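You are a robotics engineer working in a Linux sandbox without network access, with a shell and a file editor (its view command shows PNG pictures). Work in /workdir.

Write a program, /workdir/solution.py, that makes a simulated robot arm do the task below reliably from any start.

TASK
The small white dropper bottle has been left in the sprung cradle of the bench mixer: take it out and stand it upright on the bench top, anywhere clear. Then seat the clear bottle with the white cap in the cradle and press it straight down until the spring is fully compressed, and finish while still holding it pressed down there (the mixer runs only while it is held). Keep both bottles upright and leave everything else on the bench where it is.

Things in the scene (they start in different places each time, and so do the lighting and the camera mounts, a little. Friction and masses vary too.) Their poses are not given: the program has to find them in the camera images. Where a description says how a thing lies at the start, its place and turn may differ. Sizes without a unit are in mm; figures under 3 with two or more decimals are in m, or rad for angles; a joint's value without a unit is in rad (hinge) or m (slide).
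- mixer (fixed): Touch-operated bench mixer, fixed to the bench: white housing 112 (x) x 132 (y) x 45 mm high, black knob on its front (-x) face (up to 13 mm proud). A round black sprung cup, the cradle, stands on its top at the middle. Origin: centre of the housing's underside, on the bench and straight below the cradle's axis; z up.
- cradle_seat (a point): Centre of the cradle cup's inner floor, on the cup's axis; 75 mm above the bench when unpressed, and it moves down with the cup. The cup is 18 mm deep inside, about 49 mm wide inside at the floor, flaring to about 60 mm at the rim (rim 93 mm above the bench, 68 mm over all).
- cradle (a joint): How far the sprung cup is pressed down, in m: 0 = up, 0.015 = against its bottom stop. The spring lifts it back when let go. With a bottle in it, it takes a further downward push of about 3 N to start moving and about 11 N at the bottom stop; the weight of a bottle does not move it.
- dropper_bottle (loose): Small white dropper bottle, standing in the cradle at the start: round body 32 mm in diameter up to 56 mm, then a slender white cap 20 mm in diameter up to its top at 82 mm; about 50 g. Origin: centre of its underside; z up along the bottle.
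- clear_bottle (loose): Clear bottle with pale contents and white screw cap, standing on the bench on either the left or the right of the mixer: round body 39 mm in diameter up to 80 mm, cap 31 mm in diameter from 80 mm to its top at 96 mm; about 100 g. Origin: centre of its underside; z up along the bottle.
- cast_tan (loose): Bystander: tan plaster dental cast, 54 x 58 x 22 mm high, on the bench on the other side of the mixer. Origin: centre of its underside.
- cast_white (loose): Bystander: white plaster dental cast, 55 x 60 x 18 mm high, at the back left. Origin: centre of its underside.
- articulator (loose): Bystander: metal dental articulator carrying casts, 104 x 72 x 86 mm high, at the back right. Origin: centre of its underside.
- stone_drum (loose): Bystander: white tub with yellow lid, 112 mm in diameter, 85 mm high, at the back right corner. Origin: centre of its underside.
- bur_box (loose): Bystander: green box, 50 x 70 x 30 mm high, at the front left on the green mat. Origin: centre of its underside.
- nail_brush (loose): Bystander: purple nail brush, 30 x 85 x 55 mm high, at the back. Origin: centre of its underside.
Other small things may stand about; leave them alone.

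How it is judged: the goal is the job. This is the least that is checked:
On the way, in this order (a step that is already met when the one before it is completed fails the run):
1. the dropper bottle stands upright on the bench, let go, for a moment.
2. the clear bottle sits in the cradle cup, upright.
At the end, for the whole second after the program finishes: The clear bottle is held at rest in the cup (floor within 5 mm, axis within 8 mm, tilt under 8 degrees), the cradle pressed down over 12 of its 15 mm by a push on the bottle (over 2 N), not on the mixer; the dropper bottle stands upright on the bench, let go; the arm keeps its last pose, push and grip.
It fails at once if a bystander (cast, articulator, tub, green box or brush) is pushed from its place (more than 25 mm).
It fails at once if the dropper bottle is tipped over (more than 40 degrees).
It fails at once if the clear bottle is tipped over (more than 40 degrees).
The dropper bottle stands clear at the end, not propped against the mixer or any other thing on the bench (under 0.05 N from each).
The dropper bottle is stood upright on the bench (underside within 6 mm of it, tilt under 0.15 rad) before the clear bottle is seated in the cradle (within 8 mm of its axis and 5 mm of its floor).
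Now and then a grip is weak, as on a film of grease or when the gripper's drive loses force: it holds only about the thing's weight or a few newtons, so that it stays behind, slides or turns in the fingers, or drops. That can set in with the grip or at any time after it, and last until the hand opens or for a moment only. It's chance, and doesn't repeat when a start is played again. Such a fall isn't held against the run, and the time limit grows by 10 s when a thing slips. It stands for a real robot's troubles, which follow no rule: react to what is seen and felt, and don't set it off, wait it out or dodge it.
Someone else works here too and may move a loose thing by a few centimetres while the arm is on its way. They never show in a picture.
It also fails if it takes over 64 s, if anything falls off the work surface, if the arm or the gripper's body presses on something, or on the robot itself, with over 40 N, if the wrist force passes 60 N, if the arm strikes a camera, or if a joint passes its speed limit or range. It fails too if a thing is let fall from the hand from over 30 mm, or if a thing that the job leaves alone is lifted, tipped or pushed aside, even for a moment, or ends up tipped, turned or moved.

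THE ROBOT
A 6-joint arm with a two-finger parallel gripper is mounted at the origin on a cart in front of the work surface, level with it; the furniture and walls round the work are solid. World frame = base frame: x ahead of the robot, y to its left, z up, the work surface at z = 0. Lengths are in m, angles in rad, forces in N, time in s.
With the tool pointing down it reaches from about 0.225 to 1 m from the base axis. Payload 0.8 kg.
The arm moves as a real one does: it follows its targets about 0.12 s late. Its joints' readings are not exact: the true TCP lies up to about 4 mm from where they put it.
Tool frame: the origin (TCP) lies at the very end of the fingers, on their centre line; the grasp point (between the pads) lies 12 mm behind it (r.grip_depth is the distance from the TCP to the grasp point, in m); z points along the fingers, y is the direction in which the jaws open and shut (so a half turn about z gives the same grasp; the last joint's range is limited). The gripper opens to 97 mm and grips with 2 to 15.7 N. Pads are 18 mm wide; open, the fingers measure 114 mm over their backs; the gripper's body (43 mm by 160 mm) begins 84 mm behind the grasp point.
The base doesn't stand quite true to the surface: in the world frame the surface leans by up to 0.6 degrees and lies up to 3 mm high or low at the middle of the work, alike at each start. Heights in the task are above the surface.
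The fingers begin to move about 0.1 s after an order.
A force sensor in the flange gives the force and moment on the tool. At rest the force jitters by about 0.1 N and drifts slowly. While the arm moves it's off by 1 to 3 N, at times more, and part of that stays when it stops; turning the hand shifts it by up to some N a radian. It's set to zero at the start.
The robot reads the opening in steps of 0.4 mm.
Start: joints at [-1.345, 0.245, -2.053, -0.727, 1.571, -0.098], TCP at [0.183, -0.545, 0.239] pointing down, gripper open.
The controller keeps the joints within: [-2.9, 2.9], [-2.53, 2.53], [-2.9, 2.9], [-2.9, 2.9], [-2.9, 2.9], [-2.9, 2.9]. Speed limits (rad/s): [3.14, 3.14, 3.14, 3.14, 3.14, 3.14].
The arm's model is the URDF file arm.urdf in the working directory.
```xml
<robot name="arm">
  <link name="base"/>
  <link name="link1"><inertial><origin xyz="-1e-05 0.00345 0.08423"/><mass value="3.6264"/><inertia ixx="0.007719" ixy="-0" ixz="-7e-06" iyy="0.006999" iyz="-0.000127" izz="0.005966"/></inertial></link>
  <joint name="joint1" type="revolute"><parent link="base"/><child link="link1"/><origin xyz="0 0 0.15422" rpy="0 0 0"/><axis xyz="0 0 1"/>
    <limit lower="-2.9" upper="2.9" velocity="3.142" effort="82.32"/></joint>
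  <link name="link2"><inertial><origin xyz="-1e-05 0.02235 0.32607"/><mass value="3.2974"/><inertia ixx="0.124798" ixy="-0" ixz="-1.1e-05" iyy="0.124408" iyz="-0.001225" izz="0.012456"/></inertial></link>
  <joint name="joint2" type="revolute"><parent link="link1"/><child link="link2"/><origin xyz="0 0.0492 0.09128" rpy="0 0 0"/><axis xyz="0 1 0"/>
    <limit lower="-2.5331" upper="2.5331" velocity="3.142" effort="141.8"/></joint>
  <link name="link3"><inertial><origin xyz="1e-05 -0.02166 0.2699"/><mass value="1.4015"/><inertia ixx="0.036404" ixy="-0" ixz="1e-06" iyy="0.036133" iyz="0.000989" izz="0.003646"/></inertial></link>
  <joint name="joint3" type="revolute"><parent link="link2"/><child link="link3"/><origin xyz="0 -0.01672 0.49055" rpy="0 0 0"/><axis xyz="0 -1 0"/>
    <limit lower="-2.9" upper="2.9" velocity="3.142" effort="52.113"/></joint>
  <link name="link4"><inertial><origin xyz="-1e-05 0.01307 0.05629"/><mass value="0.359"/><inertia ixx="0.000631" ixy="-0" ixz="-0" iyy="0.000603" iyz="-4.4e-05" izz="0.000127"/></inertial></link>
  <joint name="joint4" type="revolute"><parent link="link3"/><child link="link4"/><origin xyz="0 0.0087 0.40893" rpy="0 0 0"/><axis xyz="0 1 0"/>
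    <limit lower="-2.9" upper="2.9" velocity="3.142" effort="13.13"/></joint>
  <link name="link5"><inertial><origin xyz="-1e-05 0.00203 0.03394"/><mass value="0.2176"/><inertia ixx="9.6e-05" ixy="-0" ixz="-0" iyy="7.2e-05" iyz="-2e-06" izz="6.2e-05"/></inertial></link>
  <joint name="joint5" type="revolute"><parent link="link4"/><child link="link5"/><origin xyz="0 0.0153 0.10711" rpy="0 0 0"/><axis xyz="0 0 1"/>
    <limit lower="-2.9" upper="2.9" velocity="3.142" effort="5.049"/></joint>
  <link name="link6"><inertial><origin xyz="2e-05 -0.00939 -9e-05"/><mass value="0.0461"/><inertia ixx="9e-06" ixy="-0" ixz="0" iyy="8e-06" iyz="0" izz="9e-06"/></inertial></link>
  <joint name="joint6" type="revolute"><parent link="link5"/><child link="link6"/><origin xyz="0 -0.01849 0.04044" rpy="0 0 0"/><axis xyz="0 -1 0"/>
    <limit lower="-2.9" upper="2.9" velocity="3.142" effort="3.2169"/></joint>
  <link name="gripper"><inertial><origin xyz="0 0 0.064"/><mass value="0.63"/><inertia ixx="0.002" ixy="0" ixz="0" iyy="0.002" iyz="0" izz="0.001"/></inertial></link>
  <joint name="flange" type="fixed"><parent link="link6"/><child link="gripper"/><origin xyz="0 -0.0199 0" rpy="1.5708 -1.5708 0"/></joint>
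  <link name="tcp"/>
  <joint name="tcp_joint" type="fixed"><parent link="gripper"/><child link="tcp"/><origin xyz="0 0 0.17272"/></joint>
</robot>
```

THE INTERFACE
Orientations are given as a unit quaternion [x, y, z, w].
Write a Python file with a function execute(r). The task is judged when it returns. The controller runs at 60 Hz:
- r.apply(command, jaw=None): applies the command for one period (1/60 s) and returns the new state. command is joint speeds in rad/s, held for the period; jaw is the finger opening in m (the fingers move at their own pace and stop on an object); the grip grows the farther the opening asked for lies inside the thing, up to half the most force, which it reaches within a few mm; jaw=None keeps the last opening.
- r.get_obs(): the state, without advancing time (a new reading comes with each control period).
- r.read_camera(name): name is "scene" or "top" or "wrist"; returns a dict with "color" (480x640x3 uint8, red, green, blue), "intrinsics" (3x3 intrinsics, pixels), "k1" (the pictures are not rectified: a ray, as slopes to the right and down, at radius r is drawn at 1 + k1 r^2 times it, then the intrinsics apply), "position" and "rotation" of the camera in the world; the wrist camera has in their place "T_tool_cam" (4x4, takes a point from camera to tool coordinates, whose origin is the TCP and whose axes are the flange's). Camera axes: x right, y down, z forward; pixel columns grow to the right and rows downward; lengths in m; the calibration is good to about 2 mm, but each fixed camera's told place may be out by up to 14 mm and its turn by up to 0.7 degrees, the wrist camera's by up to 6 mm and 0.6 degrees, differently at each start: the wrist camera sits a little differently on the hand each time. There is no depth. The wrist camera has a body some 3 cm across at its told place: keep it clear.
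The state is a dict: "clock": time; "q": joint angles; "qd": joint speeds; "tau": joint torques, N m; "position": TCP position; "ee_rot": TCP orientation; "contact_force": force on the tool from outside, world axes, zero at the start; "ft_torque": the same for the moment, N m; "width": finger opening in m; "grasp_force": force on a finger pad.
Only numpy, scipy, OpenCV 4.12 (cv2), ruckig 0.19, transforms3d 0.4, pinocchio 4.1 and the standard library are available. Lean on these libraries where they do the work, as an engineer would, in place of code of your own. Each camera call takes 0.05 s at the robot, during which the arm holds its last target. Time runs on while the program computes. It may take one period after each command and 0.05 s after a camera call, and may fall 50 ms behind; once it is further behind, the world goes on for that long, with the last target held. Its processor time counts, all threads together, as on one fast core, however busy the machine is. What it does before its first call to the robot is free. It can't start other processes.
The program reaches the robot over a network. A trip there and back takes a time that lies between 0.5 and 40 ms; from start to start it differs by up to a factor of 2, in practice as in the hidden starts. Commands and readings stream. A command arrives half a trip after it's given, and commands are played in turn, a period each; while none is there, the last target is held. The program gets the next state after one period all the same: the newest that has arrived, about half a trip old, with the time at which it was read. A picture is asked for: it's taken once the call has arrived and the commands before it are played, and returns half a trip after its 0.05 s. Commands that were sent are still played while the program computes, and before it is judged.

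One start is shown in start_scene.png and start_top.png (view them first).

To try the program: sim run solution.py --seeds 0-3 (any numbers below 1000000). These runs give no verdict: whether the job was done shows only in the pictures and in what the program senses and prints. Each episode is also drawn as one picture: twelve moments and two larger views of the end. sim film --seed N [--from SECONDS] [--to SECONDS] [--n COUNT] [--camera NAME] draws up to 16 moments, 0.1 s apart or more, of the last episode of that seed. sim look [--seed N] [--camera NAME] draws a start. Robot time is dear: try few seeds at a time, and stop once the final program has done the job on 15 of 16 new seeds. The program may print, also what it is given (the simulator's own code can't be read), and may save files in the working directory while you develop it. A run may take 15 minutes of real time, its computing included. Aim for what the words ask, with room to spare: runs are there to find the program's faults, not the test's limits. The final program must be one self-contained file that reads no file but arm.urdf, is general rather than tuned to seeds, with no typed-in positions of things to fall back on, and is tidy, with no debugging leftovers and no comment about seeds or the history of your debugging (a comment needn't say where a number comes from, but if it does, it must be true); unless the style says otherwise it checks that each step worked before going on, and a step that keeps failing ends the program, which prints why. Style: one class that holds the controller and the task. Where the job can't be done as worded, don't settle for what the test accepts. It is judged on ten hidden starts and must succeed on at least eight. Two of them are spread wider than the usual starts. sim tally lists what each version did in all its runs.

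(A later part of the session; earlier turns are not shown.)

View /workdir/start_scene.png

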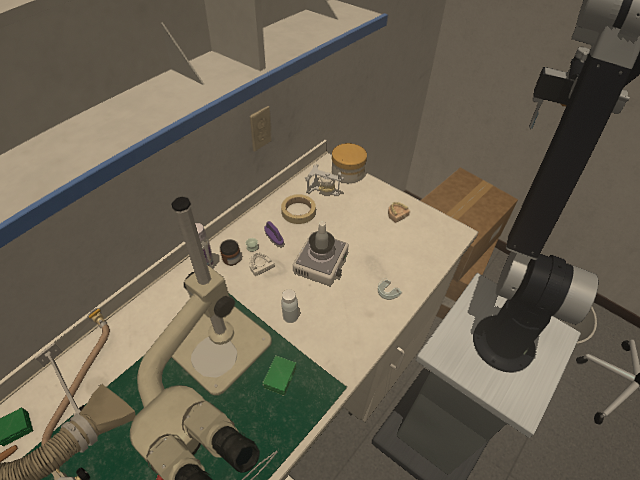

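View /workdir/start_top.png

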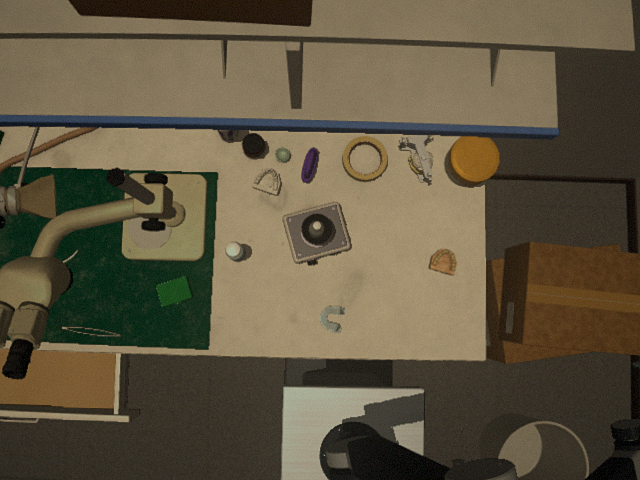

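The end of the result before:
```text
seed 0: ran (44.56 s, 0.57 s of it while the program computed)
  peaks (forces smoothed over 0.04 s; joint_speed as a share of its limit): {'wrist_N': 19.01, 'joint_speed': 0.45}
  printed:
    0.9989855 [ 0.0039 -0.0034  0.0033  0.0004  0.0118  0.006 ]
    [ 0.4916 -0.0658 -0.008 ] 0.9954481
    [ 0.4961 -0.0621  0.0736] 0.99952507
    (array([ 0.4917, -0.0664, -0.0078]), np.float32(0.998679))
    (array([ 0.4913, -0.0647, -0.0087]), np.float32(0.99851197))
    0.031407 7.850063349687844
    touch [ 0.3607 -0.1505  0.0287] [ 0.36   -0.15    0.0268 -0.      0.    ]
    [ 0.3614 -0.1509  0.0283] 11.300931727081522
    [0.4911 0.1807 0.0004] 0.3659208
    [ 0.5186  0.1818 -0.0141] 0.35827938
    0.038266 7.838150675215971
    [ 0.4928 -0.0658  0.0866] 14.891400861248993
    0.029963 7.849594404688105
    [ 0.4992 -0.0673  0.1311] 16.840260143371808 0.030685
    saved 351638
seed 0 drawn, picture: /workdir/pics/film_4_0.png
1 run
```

```bash
cd /workdir; cat > show.py <<'E'
import pickle,cv2,numpy as np,sys
S,L=pickle.load(open(f'd/r_{sys.argv[1]}.pkl','rb'))
I=eval(sys.argv[2]) if len(sys.argv)>2 else range(len(S))
ims=[]
for i in I:
    n,c,o=S[i];im=cv2.convertScaleAbs(c['color'][...,::-1],alpha=1.4)
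    cv2.putText(im,f"{i} t={o['clock']:.1f} z={o['position'][2]*1000:.0f} w={o['width']*1000:.0f}",(5,20),0,.7,(0,0,255),2);ims.append(im)
k=3 if len(ims)<=9 else 4 if len(ims)<=16 else 5
while len(ims)%k:ims.append(ims[0]*0)
m=np.vstack([np.hstack(ims[i:i+k]) for i in range(0,len(ims),k)])
cv2.imwrite('m.png',cv2.resize(m,None,fx=3/k,fy=3/k,interpolation=cv2.INTER_AREA))
E
python show.py 351638 "range(4,20)"; python - <<'E'
import pickle,numpy as np
S,L=pickle.load(open('/workdir/d/r_351638.pkl','rb'));print(len(S))
for o,j,p in L[::10]:
    if o['clock']>9 : print(f"{o['clock']:.2f} z={o['position'][2]*1e3:.1f} cmd={p[2]*1e3:.1f} F={np.round(o['contact_force'],1)} w={o['width']*1e3:.1f} g={o['grasp_force']:.1f} j={j}")
E
```

View /workdir/m.png

```text
20
9.07 z=182.1 cmd=179.1 F=[-9.2 -3.9  0.3] w=96.4 g=0.0 j=None
9.23 z=180.5 cmd=178.6 F=[-9.3 -3.7 -0.3] w=96.4 g=0.0 j=None
9.40 z=180.3 cmd=178.6 F=[-9.3 -3.9 -0.1] w=96.4 g=0.0 j=None
9.57 z=179.6 cmd=178.6 F=[-9.  -4.1 -0.1] w=96.4 g=0.0 j=None
9.78 z=179.0 cmd=173.6 F=[-9.4 -4.3 -0. ] w=96.4 g=0.0 j=None
9.95 z=172.2 cmd=157.2 F=[-9.  -3.9  0.2] w=96.4 g=0.0 j=None
10.12 z=153.7 cmd=140.5 F=[-8.  -4.  -0.9] w=96.4 g=0.0 j=None
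10.28 z=136.9 cmd=123.8 F=[-9.2 -4.4 -0.1] w=96.4 g=0.0 j=None
10.45 z=120.1 cmd=107.3 F=[-9.2 -3.1 -0.4] w=96.4 g=0.0 j=None
10.62 z=105.0 cmd=101.6 F=[-8.7 -4.5 -0.2] w=96.4 g=0.0 j=None
10.78 z=102.2 cmd=101.6 F=[-9.1 -4.2  0.4] w=96.4 g=0.0 j=None
11.01 z=102.0 cmd=101.6 F=[-8.8 -3.9 -0. ] w=96.4 g=0.0 j=0
11.18 z=101.9 cmd=101.6 F=[-9.2 -4.1 -0.2] w=89.5 g=0.0 j=0
11.34 z=101.8 cmd=101.6 F=[-9.1 -3.9 -0.3] w=66.1 g=0.0 j=0
11.51 z=101.8 cmd=101.6 F=[-9.1 -4.  -0.3] w=41.2 g=0.0 j=0
11.68 z=101.9 cmd=101.6 F=[-9.2 -4.8  0.5] w=31.4 g=7.9 j=0
11.84 z=101.9 cmd=101.6 F=[-9.1 -4.8  0.5] w=31.4 g=7.8 j=0
12.01 z=101.9 cmd=101.6 F=[-8.8 -4.8  0.2] w=31.4 g=7.9 j=0
12.18 z=101.9 cmd=101.6 F=[-8.9 -4.7  0.4] w=31.4 g=7.9 j=0
12.34 z=101.9 cmd=101.6 F=[-8.8 -4.7  0.3] w=31.4 g=7.9 j=0
12.56 z=101.9 cmd=101.6 F=[-8.9 -4.6  0.4] w=31.4 g=7.9 j=0
12.72 z=102.1 cmd=108.2 F=[-8.7 -3.8 -0.9] w=31.4 g=7.8 j=0
12.89 z=111.4 cmd=124.8 F=[-9.4 -4.4 -1.4] w=31.4 g=7.8 j=0
13.06 z=128.9 cmd=138.0 F=[-8.8 -3.8 -0.6] w=31.4 g=7.8 j=0
13.22 z=138.9 cmd=138.6 F=[-9.1 -4.4 -0.9] w=31.4 g=7.8 j=0
13.39 z=139.2 cmd=138.6 F=[-9.2 -4.3 -1.2] w=31.4 g=7.8 j=0
13.61 z=139.5 cmd=138.6 F=[-9.4 -3.9 -1.1] w=31.4 g=7.8 j=0
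13.78 z=140.6 cmd=138.9 F=[-7.8 -3.5  0.3] w=31.4 g=7.8 j=0
13.94 z=140.5 cmd=139.3 F=[-10.1  -3.6  -1. ] w=31.4 g=7.8 j=0
14.11 z=141.1 cmd=139.7 F=[-8.7 -3.6  0.1] w=31.4 g=7.8 j=0
14.28 z=141.5 cmd=140.0 F=[-9.4 -5.  -1.2] w=31.4 g=7.8 j=0
14.44 z=141.6 cmd=140.0 F=[-9.  -4.  -1.6] w=31.4 g=7.8 j=0
14.61 z=141.0 cmd=140.0 F=[-8.8 -4.2 -0.9] w=31.4 g=7.8 j=0
14.82 z=140.6 cmd=139.5 F=[-8.8 -3.9 -1. ] w=31.4 g=7.8 j=0
14.99 z=140.0 cmd=123.7 F=[-9.4 -4.   0.1] w=31.4 g=7.8 j=0
15.16 z=120.3 cmd=98.8 F=[-9.8 -3.7 -1. ] w=31.4 g=7.8 j=0
15.32 z=94.7 cmd=73.8 F=[-9.9 -3.6 -1.4] w=31.4 g=7.8 j=0
15.49 z=69.6 cmd=49.6 F=[-9.4 -4.2 -0. ] w=31.4 g=7.8 j=0
15.66 z=48.5 cmd=42.0 F=[-7.8 -4.3 -2. ] w=31.4 g=7.8 j=0
15.82 z=44.3 cmd=42.0 F=[-9.1 -3.8 -1. ] w=31.4 g=7.8 j=0
16.05 z=43.6 cmd=42.0 F=[-9.2 -3.9 -0.7] w=31.4 g=7.8 j=0
16.22 z=42.6 cmd=40.4 F=[-9.1 -3.9 -0.5] w=31.4 g=7.8 j=0
16.38 z=40.3 cmd=38.4 F=[-9.6 -4.2 -0.6] w=31.4 g=7.8 j=0
16.55 z=38.1 cmd=36.4 F=[-8.9 -3.6 -0.7] w=31.4 g=7.8 j=0
16.72 z=36.1 cmd=34.4 F=[-9.2 -3.3 -0.9] w=31.4 g=7.8 j=0
16.88 z=34.1 cmd=32.4 F=[-8.4 -4.3 -0.4] w=31.4 g=7.8 j=0
17.05 z=32.1 cmd=30.4 F=[-8.7 -4.2 -0.2] w=31.4 g=7.8 j=0
17.22 z=30.1 cmd=28.4 F=[-9.  -4.  -0.8] w=31.4 g=7.8 j=0
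17.38 z=28.6 cmd=26.8 F=[-10.4  -3.2   7.9] w=31.4 g=7.8 j=0
17.55 z=28.3 cmd=26.8 F=[-11.8  -3.7  11.1] w=31.4 g=7.9 j=0
17.72 z=28.3 cmd=26.8 F=[-12.1  -3.4  10.6] w=31.4 g=7.9 j=0
17.88 z=28.1 cmd=26.8 F=[-9.8 -4.6 -0.8] w=33.2 g=0.0 j=0.09
18.05 z=27.5 cmd=26.8 F=[-8.7 -4.3  0.2] w=54.9 g=0.0 j=0.09
18.22 z=27.2 cmd=26.8 F=[-8.9 -4.4 -0. ] w=79.4 g=0.0 j=0.09
18.38 z=27.1 cmd=26.8 F=[-8.6 -4.1  0. ] w=89.5 g=0.0 j=0.09
18.55 z=27.1 cmd=26.8 F=[-8.7 -4.4  0.2] w=89.9 g=0.0 j=0.09
18.72 z=27.1 cmd=26.8 F=[-8.9 -4.4  0.1] w=89.9 g=0.0 j=0.09
18.93 z=26.9 cmd=29.4 F=[-8.5 -4.3 -0.1] w=89.9 g=0.0 j=0.09
19.10 z=31.7 cmd=54.3 F=[-9.2 -3.9 -0.7] w=89.9 g=0.0 j=0.09
19.27 z=60.2 cmd=87.7 F=[-10.6  -4.   -0.9] w=89.9 g=0.0 j=0.09
19.43 z=93.1 cmd=115.5 F=[-9.4 -3.5 -0.2] w=89.9 g=0.0 j=0.09
19.60 z=114.5 cmd=120.0 F=[-8.7 -3.5 -0.3] w=89.9 g=0.0 j=0.09
19.77 z=117.3 cmd=120.0 F=[-9.  -3.9 -0.1] w=89.9 g=0.0 j=0.09
19.98 z=119.0 cmd=120.1 F=[-9.2 -4.1 -0.1] w=89.9 g=0.0 j=0.09
20.15 z=121.4 cmd=132.1 F=[-8.8 -4.4 -0.4] w=89.9 g=0.0 j=0.09
20.32 z=141.1 cmd=164.1 F=[-8.2 -3.7 -0.8] w=89.9 g=0.0 j=0.09
20.48 z=171.9 cmd=179.7 F=[-9.4 -4.2  0.4] w=89.9 g=0.0 j=0.09
20.65 z=180.9 cmd=180.0 F=[-8.6 -4.  -0.5] w=89.9 g=0.0 j=0.09
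20.82 z=180.7 cmd=180.0 F=[-10.   -5.3  -0.5] w=89.9 g=0.0 j=0.09
20.98 z=183.1 cmd=180.0 F=[-9.6 -6.7 -0.3] w=89.9 g=0.0 j=0.09
21.15 z=183.7 cmd=180.0 F=[-8.4 -4.   0.5] w=89.9 g=0.0 j=0.09
21.32 z=184.0 cmd=180.0 F=[-9.6 -3.3 -0.4] w=89.9 g=0.0 j=0.09
21.48 z=184.2 cmd=180.0 F=[-9.5 -3.9 -0.2] w=89.9 g=0.0 j=0.09
21.65 z=184.1 cmd=180.0 F=[-9.  -2.1  0.2] w=89.9 g=0.0 j=0.09
21.82 z=183.2 cmd=180.0 F=[-8.1 -3.4  0. ] w=89.9 g=0.0 j=0.09
21.98 z=181.7 cmd=180.0 F=[-9.4 -4.1  0.2] w=89.9 g=0.0 j=0.09
22.20 z=181.1 cmd=179.8 F=[-9.1 -4.1 -0.1] w=89.9 g=0.0 j=0.09
22.37 z=179.8 cmd=165.1 F=[-8.8 -2.8  0.6] w=89.9 g=0.0 j=0.09
22.53 z=159.0 cmd=133.2 F=[-9.  -3.8  0.4] w=89.9 g=0.0 j=0.09
22.70 z=129.5 cmd=120.5 F=[-9.  -3.6 -0.3] w=89.9 g=0.0 j=0.09
22.87 z=122.2 cmd=120.4 F=[-8.5 -3.1  0.2] w=89.9 g=0.0 j=0.09
23.03 z=121.7 cmd=120.4 F=[-9.1 -4.2  0.4] w=89.9 g=0.0 j=0.09
23.26 z=121.3 cmd=116.7 F=[-9.3 -4.   0.3] w=89.9 g=0.0 j=0.09
23.43 z=113.0 cmd=100.6 F=[-9.1 -3.6  0.9] w=89.9 g=0.0 j=0.09
23.59 z=93.9 cmd=83.9 F=[-7.6 -3.8  0.5] w=89.9 g=0.0 j=0.09
23.76 z=76.9 cmd=67.2 F=[-9.2 -3.3  0.6] w=89.9 g=0.0 j=0.09
23.93 z=61.4 cmd=50.6 F=[-8.5 -4.5 -0.1] w=89.9 g=0.0 j=0.09
24.09 z=45.2 cmd=33.9 F=[-9.2 -3.9 -0.1] w=89.9 g=0.0 j=0.09
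24.26 z=29.8 cmd=25.9 F=[-8.1 -3.9 -0.3] w=89.9 g=0.0 j=0.09
24.43 z=26.1 cmd=25.9 F=[-9.  -4.4  0.9] w=89.9 g=0.0 j=0.09
24.64 z=26.2 cmd=25.9 F=[-9.3 -4.   0.2] w=89.9 g=0.0 j=0.09
24.81 z=26.2 cmd=25.9 F=[-9.7 -4.   0.3] w=84.8 g=0.0 j=0
24.98 z=26.2 cmd=25.9 F=[-9.3 -4.1  0.3] w=61.7 g=0.0 j=0
25.14 z=26.2 cmd=25.9 F=[-9.2 -3.9  0.8] w=38.3 g=7.9 j=0
25.31 z=26.2 cmd=25.9 F=[-9.3 -3.7  0.7] w=38.3 g=7.8 j=0
25.48 z=26.2 cmd=25.9 F=[-9.  -4.1 -0.1] w=38.3 g=7.8 j=0
25.64 z=26.2 cmd=25.9 F=[-9.2 -4.1 -0.1] w=38.3 g=7.8 j=0
25.81 z=26.2 cmd=25.9 F=[-9.1 -4.2  0.1] w=38.3 g=7.8 j=0
25.98 z=26.2 cmd=29.7 F=[-9.3 -4.3  0.2] w=38.3 g=7.8 j=0
26.14 z=34.9 cmd=56.8 F=[-8.2 -4.6 -3.5] w=38.3 g=7.8 j=0
26.31 z=66.1 cmd=90.1 F=[-8.8 -4.1 -1.7] w=38.3 g=7.8 j=0
26.48 z=100.0 cmd=123.1 F=[-9.3 -4.4 -1.3] w=38.3 g=7.8 j=0
26.64 z=130.8 cmd=140.5 F=[-9.3 -3.1 -0.6] w=38.3 g=7.8 j=0
26.81 z=141.1 cmd=140.9 F=[-8.9 -4.3 -1.3] w=38.3 g=7.8 j=0
26.98 z=140.7 cmd=140.9 F=[-9.1 -4.1 -1.5] w=38.3 g=7.8 j=0
27.19 z=140.6 cmd=141.1 F=[-9.1 -4.1 -1.3] w=38.3 g=7.8 j=0
27.36 z=143.9 cmd=142.6 F=[-9.  -2.8 -1.6] w=38.3 g=7.8 j=0
27.52 z=146.1 cmd=145.0 F=[-8.2 -3.  -0.9] w=38.3 g=7.8 j=0
27.69 z=148.5 cmd=147.3 F=[-9.1 -3.9 -2. ] w=38.3 g=7.8 j=0
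27.86 z=151.0 cmd=149.7 F=[-9.1 -4.  -1.2] w=38.3 g=7.8 j=0
28.02 z=153.4 cmd=152.1 F=[-8.  -3.3 -0.6] w=38.3 g=7.8 j=0
28.19 z=156.3 cmd=154.2 F=[-9.1 -4.3 -1.1] w=38.3 g=7.8 j=0
28.36 z=158.1 cmd=155.0 F=[-9.5 -4.3 -0.7] w=38.3 g=7.8 j=0
28.52 z=157.0 cmd=155.0 F=[-9.  -4.3 -1.3] w=38.3 g=7.8 j=0
28.69 z=156.3 cmd=155.0 F=[-8.5 -3.6 -1.2] w=38.3 g=7.8 j=0
28.91 z=155.9 cmd=151.9 F=[-8.7 -3.5 -0.9] w=38.3 g=7.8 j=0
29.07 z=153.4 cmd=143.6 F=[-8.3 -4.2 -0.7] w=38.3 g=7.8 j=0
29.24 z=142.9 cmd=135.3 F=[-8.9 -4.7 -1.3] w=38.3 g=7.8 j=0
29.41 z=133.4 cmd=127.2 F=[-9.2 -4.6 -0.5] w=38.3 g=7.8 j=0
29.57 z=126.6 cmd=126.0 F=[-9.7 -3.6 -1.3] w=38.3 g=7.8 j=0
29.74 z=126.4 cmd=126.0 F=[-8.7 -3.7 -1.2] w=38.3 g=7.8 j=0
29.91 z=126.5 cmd=125.3 F=[-8.9 -3.5 -1.5] w=38.3 g=7.8 j=0
30.07 z=126.0 cmd=123.7 F=[-8.7 -4.1 -0.9] w=38.3 g=7.8 j=0
30.24 z=123.7 cmd=122.0 F=[-8.8 -3.8 -1.1] w=38.3 g=7.8 j=0
30.41 z=122.0 cmd=120.3 F=[-8.4 -4.1 -1.1] w=38.3 g=7.8 j=0
30.57 z=120.4 cmd=118.7 F=[-8.8 -4.5 -1. ] w=38.3 g=7.8 j=0
30.74 z=118.7 cmd=117.0 F=[-9.4 -3.4 -0.6] w=38.3 g=7.8 j=0
30.91 z=117.0 cmd=115.3 F=[-9.2 -4.2 -0.4] w=38.3 g=7.8 j=0
31.07 z=115.4 cmd=113.7 F=[-9.3 -4.3 -0.8] w=38.3 g=7.8 j=0
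31.24 z=114.0 cmd=112.0 F=[-8.1 -3.4 -0. ] w=38.3 g=7.8 j=0
31.41 z=112.5 cmd=110.3 F=[-8.1 -4.   0.3] w=38.3 g=7.8 j=0
31.57 z=110.9 cmd=108.7 F=[-8.1 -3.7  2.3] w=38.3 g=7.9 j=0
31.74 z=109.2 cmd=107.0 F=[-7.6 -3.2  2.5] w=38.3 g=7.9 j=0
31.91 z=107.4 cmd=105.3 F=[-7.  -3.9  3.2] w=38.3 g=7.9 j=0
32.08 z=105.8 cmd=103.7 F=[-7.  -3.4  4.4] w=38.3 g=7.9 j=0
32.24 z=104.1 cmd=102.0 F=[-7.2 -3.5  4.6] w=38.3 g=7.9 j=0
32.41 z=102.5 cmd=100.3 F=[-7.  -2.9  5.7] w=38.3 g=7.9 j=0
32.58 z=100.9 cmd=98.7 F=[-7.2 -3.8  6.3] w=38.3 g=7.9 j=0
32.74 z=98.8 cmd=97.0 F=[-6.6 -2.3  4.5] w=38.3 g=7.9 j=0
32.91 z=97.1 cmd=95.3 F=[-7.5 -2.7  5. ] w=38.3 g=7.9 j=0
33.08 z=95.5 cmd=93.7 F=[-7.3 -2.4  6.1] w=38.3 g=7.9 j=0
33.24 z=94.0 cmd=92.0 F=[-7.3 -2.4  6.4] w=38.3 g=7.9 j=0
33.41 z=92.4 cmd=90.3 F=[-7.7 -2.2  7.3] w=38.3 g=7.9 j=0
33.58 z=90.8 cmd=88.7 F=[-8.3 -1.9  7.7] w=38.3 g=7.9 j=0
33.74 z=89.2 cmd=87.0 F=[-8.9 -2.1  8.3] w=38.3 g=7.9 j=0
33.91 z=87.6 cmd=85.3 F=[-9.3 -2.3 10.7] w=38.3 g=7.9 j=0
34.08 z=86.6 cmd=85.0 F=[-11.1  -1.2  13.7] w=38.3 g=7.9 j=0
34.24 z=86.6 cmd=85.0 F=[-11.1  -1.2  13.9] w=38.3 g=7.9 j=0
34.41 z=86.6 cmd=85.0 F=[-11.1  -1.1  13.8] w=38.3 g=7.9 j=0
34.58 z=86.6 cmd=85.0 F=[-11.   -1.4  13.8] w=38.3 g=7.9 j=0
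34.74 z=86.6 cmd=85.0 F=[-11.1  -1.1  14. ] w=38.3 g=7.9 j=0
34.97 z=86.6 cmd=86.4 F=[-11.1  -1.2  13.8] w=38.3 g=7.9 j=0
35.13 z=86.4 cmd=89.8 F=[-7.1 -1.5 13.8] w=38.3 g=7.9 j=0
35.30 z=88.0 cmd=93.1 F=[-4.4 -4.3  9.2] w=38.3 g=7.9 j=0
35.47 z=90.6 cmd=96.4 F=[-3.9 -5.2  7.4] w=38.3 g=7.9 j=0
35.63 z=93.3 cmd=99.0 F=[-3.1 -5.3  5.8] w=38.3 g=7.9 j=0
35.80 z=93.4 cmd=99.0 F=[-8.6 -4.1  0.1] w=41.5 g=0.2 j=0.06
35.97 z=94.4 cmd=99.0 F=[-9.1 -4.   0.3] w=58.5 g=0.0 j=0.06
36.13 z=96.7 cmd=99.0 F=[-9.4 -4.   0.1] w=59.9 g=0.0 j=0.06
36.30 z=98.7 cmd=99.2 F=[-9.  -3.7 -0.7] w=59.9 g=0.0 j=0.06
36.47 z=101.4 cmd=110.5 F=[-9.  -3.7 -0.8] w=59.9 g=0.0 j=0.06
36.63 z=116.5 cmd=127.1 F=[-9.1 -3.9 -0.5] w=59.9 g=0.0 j=0.06
36.80 z=133.9 cmd=143.8 F=[-8.9 -3.9 -0.3] w=59.9 g=0.0 j=0.06
36.97 z=150.6 cmd=159.4 F=[-8.9 -3.9 -0.5] w=59.9 g=0.0 j=0.06
37.13 z=162.9 cmd=162.0 F=[-9.  -4.4  0.2] w=59.9 g=0.0 j=0.06
37.30 z=163.2 cmd=162.0 F=[-8.8 -4.5 -0.1] w=59.9 g=0.0 j=0.06
37.52 z=163.1 cmd=162.0 F=[-8.8 -4.5 -0.1] w=59.9 g=0.0 j=0
37.68 z=163.1 cmd=162.0 F=[-8.9 -4.5 -0.1] w=48.7 g=0.0 j=0
37.85 z=163.2 cmd=162.0 F=[-8.9 -4.3  0.1] w=30.0 g=7.9 j=0
38.02 z=163.2 cmd=162.0 F=[-8.9 -4.2 -0.1] w=30.0 g=7.8 j=0
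38.18 z=163.2 cmd=162.0 F=[-8.8 -4.1 -0.1] w=30.0 g=7.8 j=0
38.35 z=163.2 cmd=162.0 F=[-8.8 -4.2  0.1] w=30.0 g=7.8 j=0
38.52 z=163.2 cmd=161.8 F=[-8.9 -4.2  0. ] w=30.0 g=7.8 j=0
38.68 z=163.1 cmd=160.2 F=[-8.6 -3.9  1.9] w=30.0 g=7.9 j=0
38.85 z=161.9 cmd=158.5 F=[-9.  -3.5  3.1] w=30.0 g=7.9 j=0
39.02 z=160.2 cmd=156.8 F=[-9.1 -2.5  4.3] w=30.0 g=7.9 j=0
39.18 z=158.9 cmd=155.2 F=[-9.8 -1.9  5. ] w=30.0 g=7.9 j=0
39.35 z=157.3 cmd=153.5 F=[-9.7 -1.8  5.6] w=30.0 g=7.9 j=0
39.52 z=155.8 cmd=151.8 F=[-9.7 -1.9  6.4] w=30.3 g=7.9 j=0
39.68 z=154.4 cmd=150.2 F=[-9.3 -1.6  7.9] w=30.3 g=7.9 j=0
39.85 z=152.9 cmd=148.5 F=[-9.3 -1.7  8.2] w=30.3 g=7.9 j=0
40.02 z=151.5 cmd=146.8 F=[-9.2 -1.7  8.5] w=30.3 g=7.9 j=0
40.18 z=150.0 cmd=145.2 F=[-9.2 -1.4  9.1] w=30.3 g=7.9 j=0
40.35 z=149.1 cmd=143.5 F=[-9.4 -1.3 12.1] w=30.3 g=7.9 j=0
40.52 z=148.3 cmd=141.8 F=[-9.9 -1.8 15. ] w=30.3 g=7.9 j=0
40.68 z=147.5 cmd=140.2 F=[-9.6 -2.  17.2] w=30.3 g=8.0 j=0
40.85 z=146.6 cmd=138.5 F=[-10.6  -1.5  18.4] w=30.3 g=8.0 j=0
41.02 z=145.0 cmd=136.8 F=[-10.2  -1.9  19.1] w=30.3 g=8.0 j=0
41.18 z=143.1 cmd=135.2 F=[-9.5 -1.9 17.2] w=30.7 g=8.0 j=0
41.35 z=141.1 cmd=133.5 F=[-9.2 -1.3 16.9] w=30.7 g=8.0 j=0
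41.52 z=139.3 cmd=131.8 F=[-9.7 -0.8 17. ] w=30.7 g=8.0 j=0
41.68 z=137.6 cmd=130.2 F=[-9.9 -0.6 17.1] w=30.7 g=8.0 j=0
41.85 z=135.9 cmd=128.5 F=[-9.9 -0.7 17. ] w=30.7 g=8.0 j=0
42.02 z=134.1 cmd=126.8 F=[-8.9 -0.5 16.1] w=30.7 g=7.8 j=0
42.18 z=132.4 cmd=125.2 F=[-8.7 -0.6 16.5] w=30.7 g=7.9 j=0
42.35 z=131.1 cmd=125.0 F=[-9.  -0.9 17. ] w=30.7 g=7.9 j=0
42.52 z=131.1 cmd=125.0 F=[-8.9 -0.5 17.1] w=30.7 g=7.9 j=0
42.68 z=131.1 cmd=125.0 F=[-9.  -0.8 17. ] w=30.7 g=7.9 j=0
42.85 z=131.1 cmd=125.0 F=[-9.  -0.8 16.9] w=30.7 g=7.9 j=0
43.02 z=131.1 cmd=125.0 F=[-9.2 -0.6 17. ] w=30.7 g=7.9 j=0
```

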